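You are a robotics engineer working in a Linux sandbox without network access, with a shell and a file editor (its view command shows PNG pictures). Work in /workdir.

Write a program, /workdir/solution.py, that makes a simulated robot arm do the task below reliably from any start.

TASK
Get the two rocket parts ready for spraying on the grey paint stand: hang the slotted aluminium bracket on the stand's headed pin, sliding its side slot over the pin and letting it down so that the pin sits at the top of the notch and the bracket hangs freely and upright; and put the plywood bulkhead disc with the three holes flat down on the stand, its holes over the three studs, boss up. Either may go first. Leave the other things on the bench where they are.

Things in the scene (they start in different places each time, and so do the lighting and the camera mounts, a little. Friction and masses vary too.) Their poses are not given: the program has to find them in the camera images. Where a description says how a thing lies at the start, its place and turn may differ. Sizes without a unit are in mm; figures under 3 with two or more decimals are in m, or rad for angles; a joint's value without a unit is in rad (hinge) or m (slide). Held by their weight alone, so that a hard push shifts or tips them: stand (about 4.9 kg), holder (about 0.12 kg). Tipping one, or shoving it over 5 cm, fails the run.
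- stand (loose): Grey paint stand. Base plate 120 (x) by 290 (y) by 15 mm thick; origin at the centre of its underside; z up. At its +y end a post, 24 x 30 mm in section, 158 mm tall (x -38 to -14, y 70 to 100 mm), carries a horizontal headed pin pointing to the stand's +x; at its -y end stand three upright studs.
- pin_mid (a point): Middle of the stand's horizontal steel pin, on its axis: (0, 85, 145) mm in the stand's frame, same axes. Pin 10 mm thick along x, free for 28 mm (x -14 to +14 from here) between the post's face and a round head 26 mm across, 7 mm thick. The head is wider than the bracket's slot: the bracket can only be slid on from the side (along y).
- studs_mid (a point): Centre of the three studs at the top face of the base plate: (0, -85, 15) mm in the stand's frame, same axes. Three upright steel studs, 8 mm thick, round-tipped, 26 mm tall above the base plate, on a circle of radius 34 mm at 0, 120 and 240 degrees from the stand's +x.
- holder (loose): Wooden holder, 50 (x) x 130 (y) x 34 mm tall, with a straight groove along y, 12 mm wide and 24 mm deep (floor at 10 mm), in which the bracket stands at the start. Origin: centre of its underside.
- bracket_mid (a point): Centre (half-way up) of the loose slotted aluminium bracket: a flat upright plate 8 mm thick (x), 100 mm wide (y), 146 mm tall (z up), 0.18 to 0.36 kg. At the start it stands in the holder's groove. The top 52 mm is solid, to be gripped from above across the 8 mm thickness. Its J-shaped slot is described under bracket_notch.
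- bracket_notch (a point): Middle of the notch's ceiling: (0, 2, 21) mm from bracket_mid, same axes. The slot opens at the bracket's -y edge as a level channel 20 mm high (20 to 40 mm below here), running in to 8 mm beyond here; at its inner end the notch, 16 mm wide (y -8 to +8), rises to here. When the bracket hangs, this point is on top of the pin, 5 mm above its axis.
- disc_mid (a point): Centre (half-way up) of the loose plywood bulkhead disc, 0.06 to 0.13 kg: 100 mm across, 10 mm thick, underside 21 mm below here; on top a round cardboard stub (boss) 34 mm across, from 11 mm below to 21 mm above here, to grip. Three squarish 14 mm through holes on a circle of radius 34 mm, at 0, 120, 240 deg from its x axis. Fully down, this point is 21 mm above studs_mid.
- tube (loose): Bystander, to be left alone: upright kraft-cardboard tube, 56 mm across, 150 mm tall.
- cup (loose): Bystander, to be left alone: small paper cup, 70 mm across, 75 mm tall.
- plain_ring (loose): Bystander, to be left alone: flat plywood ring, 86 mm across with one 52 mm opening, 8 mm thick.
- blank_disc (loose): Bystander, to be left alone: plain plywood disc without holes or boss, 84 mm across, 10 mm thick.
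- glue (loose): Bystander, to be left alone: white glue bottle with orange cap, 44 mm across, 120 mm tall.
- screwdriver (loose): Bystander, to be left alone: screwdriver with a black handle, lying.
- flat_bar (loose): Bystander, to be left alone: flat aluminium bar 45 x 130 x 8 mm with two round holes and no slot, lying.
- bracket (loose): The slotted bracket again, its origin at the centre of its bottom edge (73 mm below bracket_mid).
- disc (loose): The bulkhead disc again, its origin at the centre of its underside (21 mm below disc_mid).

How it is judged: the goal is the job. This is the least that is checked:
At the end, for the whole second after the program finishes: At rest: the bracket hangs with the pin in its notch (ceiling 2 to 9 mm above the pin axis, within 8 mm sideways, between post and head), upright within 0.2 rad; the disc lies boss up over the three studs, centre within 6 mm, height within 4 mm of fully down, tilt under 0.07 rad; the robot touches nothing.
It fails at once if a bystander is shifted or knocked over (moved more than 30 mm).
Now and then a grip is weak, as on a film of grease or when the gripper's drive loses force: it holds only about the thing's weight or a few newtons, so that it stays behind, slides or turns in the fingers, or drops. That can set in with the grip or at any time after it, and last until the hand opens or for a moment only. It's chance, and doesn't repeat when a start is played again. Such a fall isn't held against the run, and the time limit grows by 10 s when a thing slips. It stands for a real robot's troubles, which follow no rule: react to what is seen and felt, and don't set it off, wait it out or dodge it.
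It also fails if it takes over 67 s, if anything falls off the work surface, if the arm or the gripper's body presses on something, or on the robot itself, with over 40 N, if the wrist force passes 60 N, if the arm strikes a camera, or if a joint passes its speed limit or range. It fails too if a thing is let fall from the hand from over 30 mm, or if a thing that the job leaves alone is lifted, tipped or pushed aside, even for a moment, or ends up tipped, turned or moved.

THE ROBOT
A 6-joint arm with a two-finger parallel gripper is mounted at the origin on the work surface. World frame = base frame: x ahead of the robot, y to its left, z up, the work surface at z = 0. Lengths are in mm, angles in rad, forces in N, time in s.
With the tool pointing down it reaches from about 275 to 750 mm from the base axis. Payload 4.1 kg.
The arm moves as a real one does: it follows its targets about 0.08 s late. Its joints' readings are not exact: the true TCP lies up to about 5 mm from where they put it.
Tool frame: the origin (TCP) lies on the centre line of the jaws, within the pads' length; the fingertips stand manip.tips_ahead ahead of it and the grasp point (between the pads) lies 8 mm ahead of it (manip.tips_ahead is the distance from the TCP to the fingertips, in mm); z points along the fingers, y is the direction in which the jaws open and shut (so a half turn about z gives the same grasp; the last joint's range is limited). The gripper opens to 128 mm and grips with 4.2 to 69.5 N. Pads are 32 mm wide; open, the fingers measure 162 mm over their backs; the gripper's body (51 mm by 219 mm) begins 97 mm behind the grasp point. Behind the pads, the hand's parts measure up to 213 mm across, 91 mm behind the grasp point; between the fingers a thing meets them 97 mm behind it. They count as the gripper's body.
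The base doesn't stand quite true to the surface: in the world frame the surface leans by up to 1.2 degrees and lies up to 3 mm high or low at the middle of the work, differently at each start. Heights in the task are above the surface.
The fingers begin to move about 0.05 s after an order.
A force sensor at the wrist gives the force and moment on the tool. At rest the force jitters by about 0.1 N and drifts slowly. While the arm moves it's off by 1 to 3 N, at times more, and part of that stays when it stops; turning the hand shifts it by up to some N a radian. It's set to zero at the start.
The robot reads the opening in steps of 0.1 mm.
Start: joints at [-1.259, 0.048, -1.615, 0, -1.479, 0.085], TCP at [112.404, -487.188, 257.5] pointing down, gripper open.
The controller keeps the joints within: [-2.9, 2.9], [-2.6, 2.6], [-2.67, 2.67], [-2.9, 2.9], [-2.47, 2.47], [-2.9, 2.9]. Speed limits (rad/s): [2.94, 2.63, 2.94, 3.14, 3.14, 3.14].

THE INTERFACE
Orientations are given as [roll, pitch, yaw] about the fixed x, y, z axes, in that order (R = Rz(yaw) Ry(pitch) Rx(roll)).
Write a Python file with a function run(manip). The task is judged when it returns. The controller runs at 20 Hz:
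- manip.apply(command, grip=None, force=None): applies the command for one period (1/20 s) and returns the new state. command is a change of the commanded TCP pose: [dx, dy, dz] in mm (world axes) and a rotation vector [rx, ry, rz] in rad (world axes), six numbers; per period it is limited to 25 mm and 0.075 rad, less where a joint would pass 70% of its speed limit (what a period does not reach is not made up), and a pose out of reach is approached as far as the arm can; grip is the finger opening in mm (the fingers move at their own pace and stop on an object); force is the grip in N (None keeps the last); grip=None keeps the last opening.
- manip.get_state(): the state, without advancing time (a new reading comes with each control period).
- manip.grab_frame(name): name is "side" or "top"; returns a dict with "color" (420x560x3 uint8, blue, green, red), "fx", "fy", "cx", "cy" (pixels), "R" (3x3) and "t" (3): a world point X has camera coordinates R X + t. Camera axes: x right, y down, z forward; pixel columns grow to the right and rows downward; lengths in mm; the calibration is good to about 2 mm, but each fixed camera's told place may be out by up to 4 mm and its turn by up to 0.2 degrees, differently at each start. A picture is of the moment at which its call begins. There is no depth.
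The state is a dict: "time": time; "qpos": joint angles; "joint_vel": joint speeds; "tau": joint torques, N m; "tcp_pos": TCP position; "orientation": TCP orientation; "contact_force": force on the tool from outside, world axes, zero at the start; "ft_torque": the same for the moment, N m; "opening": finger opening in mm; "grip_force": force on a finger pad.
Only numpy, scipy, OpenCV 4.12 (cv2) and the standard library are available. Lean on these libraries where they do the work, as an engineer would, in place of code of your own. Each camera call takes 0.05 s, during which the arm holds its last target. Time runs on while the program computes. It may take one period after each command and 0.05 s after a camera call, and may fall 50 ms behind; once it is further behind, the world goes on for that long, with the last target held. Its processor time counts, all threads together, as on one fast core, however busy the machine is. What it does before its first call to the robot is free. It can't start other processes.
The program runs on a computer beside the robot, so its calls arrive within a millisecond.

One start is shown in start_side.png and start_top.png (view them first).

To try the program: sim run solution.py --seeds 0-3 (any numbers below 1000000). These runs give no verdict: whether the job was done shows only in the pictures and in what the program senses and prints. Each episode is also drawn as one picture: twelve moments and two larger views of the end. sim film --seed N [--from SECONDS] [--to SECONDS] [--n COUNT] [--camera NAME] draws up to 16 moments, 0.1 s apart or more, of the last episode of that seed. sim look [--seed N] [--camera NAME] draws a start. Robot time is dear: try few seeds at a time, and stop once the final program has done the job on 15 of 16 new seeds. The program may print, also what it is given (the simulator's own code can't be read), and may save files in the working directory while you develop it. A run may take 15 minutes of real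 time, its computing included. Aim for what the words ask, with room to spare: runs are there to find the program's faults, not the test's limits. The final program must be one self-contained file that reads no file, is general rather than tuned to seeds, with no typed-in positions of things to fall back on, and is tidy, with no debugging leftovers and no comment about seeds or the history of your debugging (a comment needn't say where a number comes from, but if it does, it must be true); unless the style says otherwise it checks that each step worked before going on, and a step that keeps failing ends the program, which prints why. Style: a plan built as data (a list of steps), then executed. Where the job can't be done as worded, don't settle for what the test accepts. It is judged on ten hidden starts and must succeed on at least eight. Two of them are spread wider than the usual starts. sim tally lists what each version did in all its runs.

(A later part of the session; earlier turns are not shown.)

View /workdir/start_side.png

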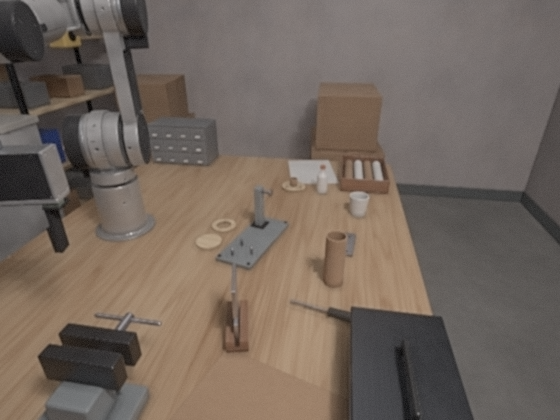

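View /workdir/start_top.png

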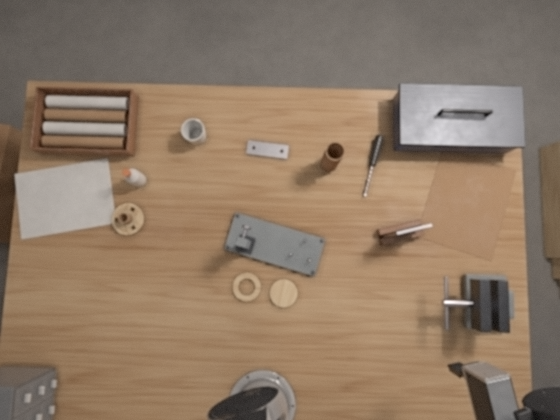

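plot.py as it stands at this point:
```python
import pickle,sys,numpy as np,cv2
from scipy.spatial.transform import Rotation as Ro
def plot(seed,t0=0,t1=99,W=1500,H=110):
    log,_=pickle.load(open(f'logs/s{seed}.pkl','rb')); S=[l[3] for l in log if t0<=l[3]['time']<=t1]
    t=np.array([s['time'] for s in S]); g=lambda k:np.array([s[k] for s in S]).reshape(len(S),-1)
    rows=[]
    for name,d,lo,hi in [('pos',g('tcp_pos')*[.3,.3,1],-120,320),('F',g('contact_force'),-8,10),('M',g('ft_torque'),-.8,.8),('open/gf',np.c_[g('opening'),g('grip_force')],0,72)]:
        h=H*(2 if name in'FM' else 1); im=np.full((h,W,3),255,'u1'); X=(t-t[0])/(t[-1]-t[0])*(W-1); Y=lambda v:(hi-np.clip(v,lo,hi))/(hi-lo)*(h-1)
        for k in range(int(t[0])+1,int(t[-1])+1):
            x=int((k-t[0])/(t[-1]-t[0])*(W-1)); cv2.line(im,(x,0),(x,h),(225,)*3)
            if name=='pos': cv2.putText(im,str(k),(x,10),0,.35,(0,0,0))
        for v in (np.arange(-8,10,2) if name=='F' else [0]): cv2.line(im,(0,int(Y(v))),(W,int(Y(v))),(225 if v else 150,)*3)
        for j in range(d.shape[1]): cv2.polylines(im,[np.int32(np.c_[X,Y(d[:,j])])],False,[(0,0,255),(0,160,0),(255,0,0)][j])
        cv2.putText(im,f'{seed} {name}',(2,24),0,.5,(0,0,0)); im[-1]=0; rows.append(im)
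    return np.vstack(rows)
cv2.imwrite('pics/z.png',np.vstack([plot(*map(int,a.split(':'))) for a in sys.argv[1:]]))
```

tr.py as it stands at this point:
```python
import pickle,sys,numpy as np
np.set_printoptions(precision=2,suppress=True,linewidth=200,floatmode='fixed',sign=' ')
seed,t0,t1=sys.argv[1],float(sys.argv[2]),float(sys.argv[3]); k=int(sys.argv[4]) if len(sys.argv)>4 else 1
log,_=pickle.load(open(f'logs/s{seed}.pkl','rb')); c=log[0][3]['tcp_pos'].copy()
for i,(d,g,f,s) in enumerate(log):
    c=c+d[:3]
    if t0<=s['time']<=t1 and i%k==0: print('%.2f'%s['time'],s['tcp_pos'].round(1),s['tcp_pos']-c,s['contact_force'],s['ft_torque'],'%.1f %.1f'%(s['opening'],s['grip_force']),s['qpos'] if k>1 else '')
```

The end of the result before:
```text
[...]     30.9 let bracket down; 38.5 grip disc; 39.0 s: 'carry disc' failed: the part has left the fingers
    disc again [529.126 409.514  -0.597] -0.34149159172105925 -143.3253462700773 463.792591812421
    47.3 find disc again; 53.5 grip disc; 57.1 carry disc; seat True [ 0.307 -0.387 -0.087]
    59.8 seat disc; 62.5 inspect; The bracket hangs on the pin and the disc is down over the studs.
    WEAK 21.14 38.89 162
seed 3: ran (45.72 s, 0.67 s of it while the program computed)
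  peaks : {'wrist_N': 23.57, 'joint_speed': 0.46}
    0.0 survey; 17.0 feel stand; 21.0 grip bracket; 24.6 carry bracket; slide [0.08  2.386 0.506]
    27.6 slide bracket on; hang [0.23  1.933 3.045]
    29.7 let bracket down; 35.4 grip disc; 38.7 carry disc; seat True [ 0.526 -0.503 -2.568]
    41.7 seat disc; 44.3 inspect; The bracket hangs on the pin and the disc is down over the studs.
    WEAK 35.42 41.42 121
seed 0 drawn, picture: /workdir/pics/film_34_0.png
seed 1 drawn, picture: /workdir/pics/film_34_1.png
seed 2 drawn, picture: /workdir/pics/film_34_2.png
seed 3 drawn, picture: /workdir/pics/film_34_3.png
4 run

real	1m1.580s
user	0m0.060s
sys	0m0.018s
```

View /workdir/pics/film_34_2.png

```bash
cd /workdir; python3 plot.py 2:19:41 3:19:43; python3 tr.py 2 20.6 21.6; python3 tr.py 2 38 39.1 2
```

View /workdir/pics/z.png

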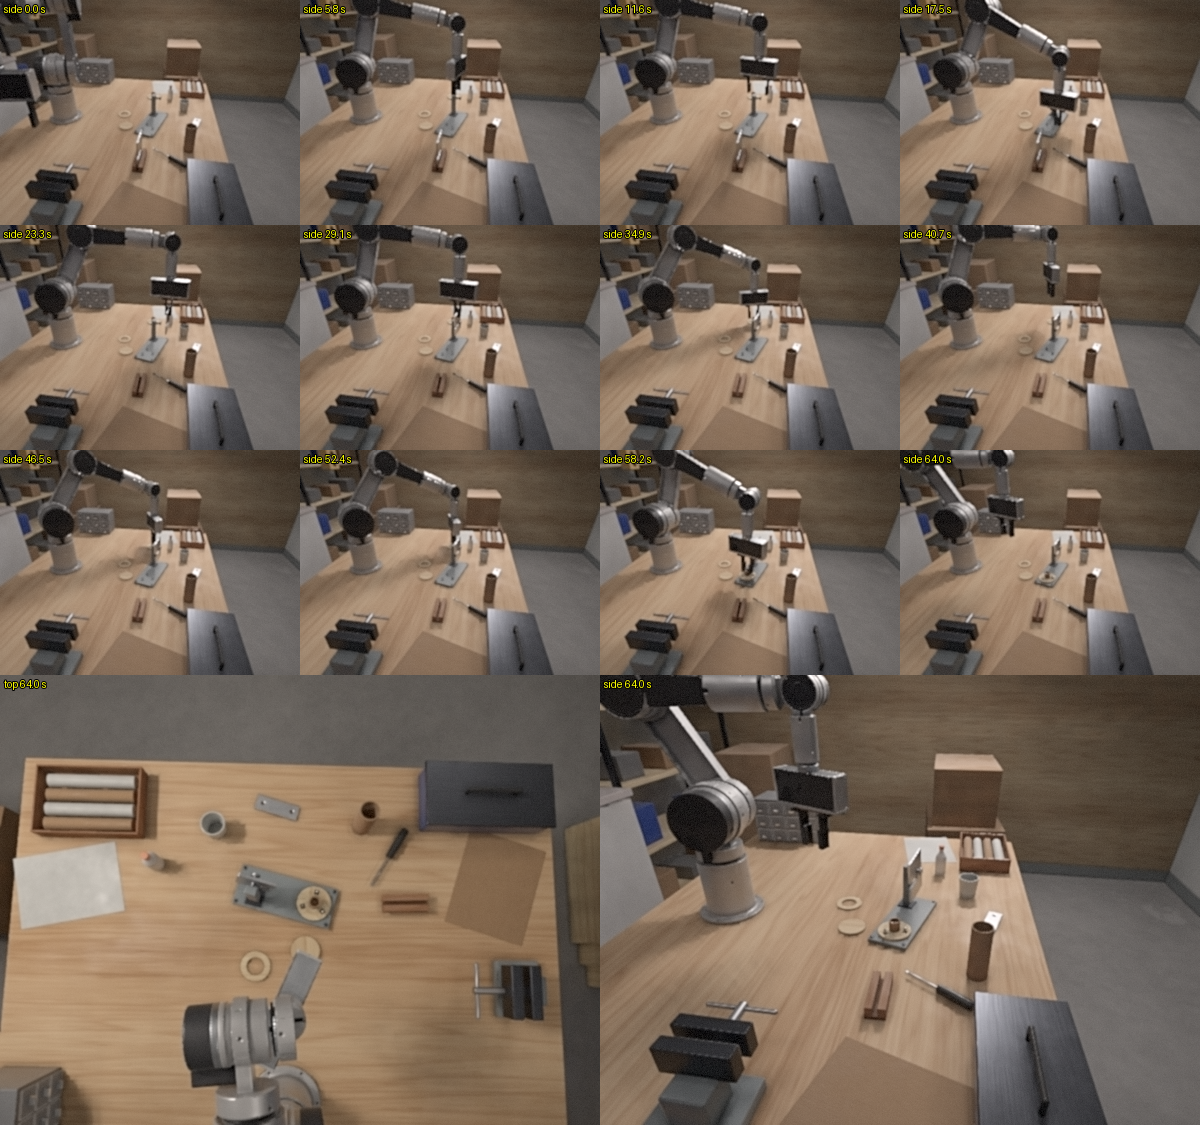

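```text
20.64 [ 562.20 -340.30  131.90] [ 0.59 -0.71  1.65] [-0.89  0.53 -0.13] [-0.02 -0.01 -0.00] 36.0 0.0 
20.69 [ 562.10 -340.20  131.70] [ 0.48 -0.67  1.52] [-0.90  0.67 -0.31] [-0.01 -0.00  0.02] 31.4 0.0 
20.74 [ 562.00 -340.20  131.70] [ 0.42 -0.62  1.46] [-1.05  0.49 -0.00] [-0.04 -0.01 -0.02] 22.9 0.0 
20.79 [ 562.00 -340.20  131.70] [ 0.40 -0.62  1.45] [-0.93  0.75 -0.17] [-0.03 -0.02  0.00] 13.0 0.0 
20.84 [ 562.00 -340.20  131.60] [ 0.41 -0.61  1.44] [-0.78  0.57  1.04] [-0.03 -0.07 -0.05] 8.0 10.1 
20.89 [ 562.00 -340.20  131.70] [ 0.41 -0.63  1.45] [-0.98  0.63  0.23] [-0.01 -0.04  0.00] 8.0 10.0 
20.94 [ 562.00 -340.20  131.60] [ 0.42 -0.62  1.42] [-0.82  0.49 -0.14] [-0.03 -0.07  0.01] 7.8 65.0 
20.99 [ 562.00 -340.20  131.70] [ 0.41 -0.62  1.44] [-0.89  0.41 -0.06] [-0.03 -0.08  0.00] 7.8 65.0 
21.04 [ 562.00 -340.20  131.60] [ 0.40 -0.63  1.43] [-0.95  0.62  0.38] [-0.04 -0.03  0.01] 7.8 46.4 
21.09 [ 562.00 -340.20  131.60] [ 0.39 -0.62  1.41] [-1.05  0.64  0.65] [-0.02 -0.03  0.01] 7.8 42.3 
21.14 [ 562.00 -340.20  131.60] [ 0.41 -0.64  1.18] [-0.88  0.63  0.60] [-0.03 -0.02  0.01] 7.9 41.8 
21.19 [ 562.00 -340.20  131.60] [ 0.40 -0.61 -0.32] [-0.84  0.47  0.64] [-0.02 -0.05  0.03] 7.9 41.7 
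21.24 [ 561.70 -340.00  131.70] [ 0.09 -0.38 -3.73] [-0.73  0.72 -3.97] [-0.06 -0.06  0.02] 7.9 41.7 
21.29 [ 560.70 -339.40  132.90] [-0.95  0.29 -8.27] [-0.79  0.90 -4.58] [-0.03 -0.07 -0.02] 7.9 41.7 
21.34 [ 559.70 -338.90  136.10] [ -1.96   0.91 -12.40] [-1.03  0.82 -4.89] [ 0.02 -0.05 -0.01] 7.9 41.7 
21.39 [ 559.40 -338.80  142.10] [ -2.31   1.10 -14.53] [-1.22  0.86 -4.99] [ 0.01  0.00 -0.01] 7.9 41.7 
21.44 [ 559.90 -339.20  150.50] [ -1.79   0.83 -14.23] [-1.48  0.33 -4.22] [ 0.00  0.03  0.00] 7.9 41.7 
21.49 [ 561.10 -339.90  160.50] [ -0.59   0.19 -12.40] [-0.60  0.26 -3.64] [-0.01 -0.01  0.00] 7.9 41.7 
21.54 [ 562.30 -340.60  170.70] [  0.62  -0.44 -10.33] [-0.74  0.38 -3.08] [-0.04 -0.05  0.02] 7.9 41.7 
21.59 [ 563.10 -341.10  180.40] [ 1.34 -0.80 -8.82] [-1.12 -0.18 -2.48] [-0.03 -0.04 -0.00] 7.9 41.7 
38.04 [ 531.40  406.70   49.30] [ 0.65 -0.04  1.55] [-0.43  0.64  0.12] [-0.03 -0.01 -0.00] 52.0 0.0 [ 0.71  0.64 -1.32  0.01 -1.18  0.26]
38.14 [ 531.10  406.50   48.70] [ 0.39 -0.30  0.96] [ 0.57 -0.81  0.38] [-0.44 -0.24 -0.01] 38.9 1.1 [ 0.71  0.64 -1.32  0.01 -1.18  0.26]
38.24 [ 531.10  406.50   48.50] [ 0.30 -0.32  0.80] [-0.50  0.68  3.57] [-0.03 -0.01 -0.02] 33.5 10.0 [ 0.71  0.64 -1.32  0.01 -1.18  0.26]
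38.34 [ 531.10  406.50   48.50] [ 0.30 -0.31  0.79] [ 0.26  1.23  0.34] [ 0.06 -0.09 -0.01] 32.1 48.7 [ 0.71  0.64 -1.32  0.01 -1.18  0.26]
38.44 [ 530.90  406.30   48.30] [ 0.14 -0.45  0.56] [-0.03  0.73  0.68] [ 0.04 -0.05  0.01] 33.6 7.1 [ 0.71  0.64 -1.32  0.01 -1.18  0.25]
38.54 [ 530.90  406.30   48.30] [ 0.12 -0.46  0.27] [-0.43  0.92  0.42] [ 0.03  0.01 -0.01] 33.6 6.8 [ 0.71  0.64 -1.32  0.01 -1.18  0.25]
38.64 [ 530.60  406.10   48.30] [-0.14 -0.59 -4.50] [ 0.00  1.17 -1.40] [ 0.01 -0.06 -0.00] 33.6 6.8 [ 0.71  0.64 -1.32  0.01 -1.18  0.25]
38.74 [ 528.80  404.50   52.40] [ -2.04  -2.02 -13.41] [-0.75  0.71 -2.62] [-0.05  0.00  0.00] 33.5 6.8 [ 0.71  0.64 -1.31  0.01 -1.19  0.25]
38.84 [ 528.60  404.50   66.90] [ -2.21  -1.86 -16.00] [-0.72  0.33 -1.89] [-0.04 -0.00 -0.02] 19.1 0.0 [ 0.71  0.62 -1.30  0.01 -1.22  0.25]
38.94 [ 531.40  406.90   87.80] [ 0.47  0.62 -3.72] [-0.22  0.08  1.45] [-0.03  0.00  0.01] 2.3 0.0 [ 0.71  0.60 -1.29  0.01 -1.24  0.25]
39.04 [ 534.30  409.50   99.90] [ 3.47  3.23  8.32] [-0.02  0.94  2.10] [ 0.02 -0.06 -0.00] 0.4 0.0 [ 0.71  0.59 -1.28  0.01 -1.25  0.25]
```

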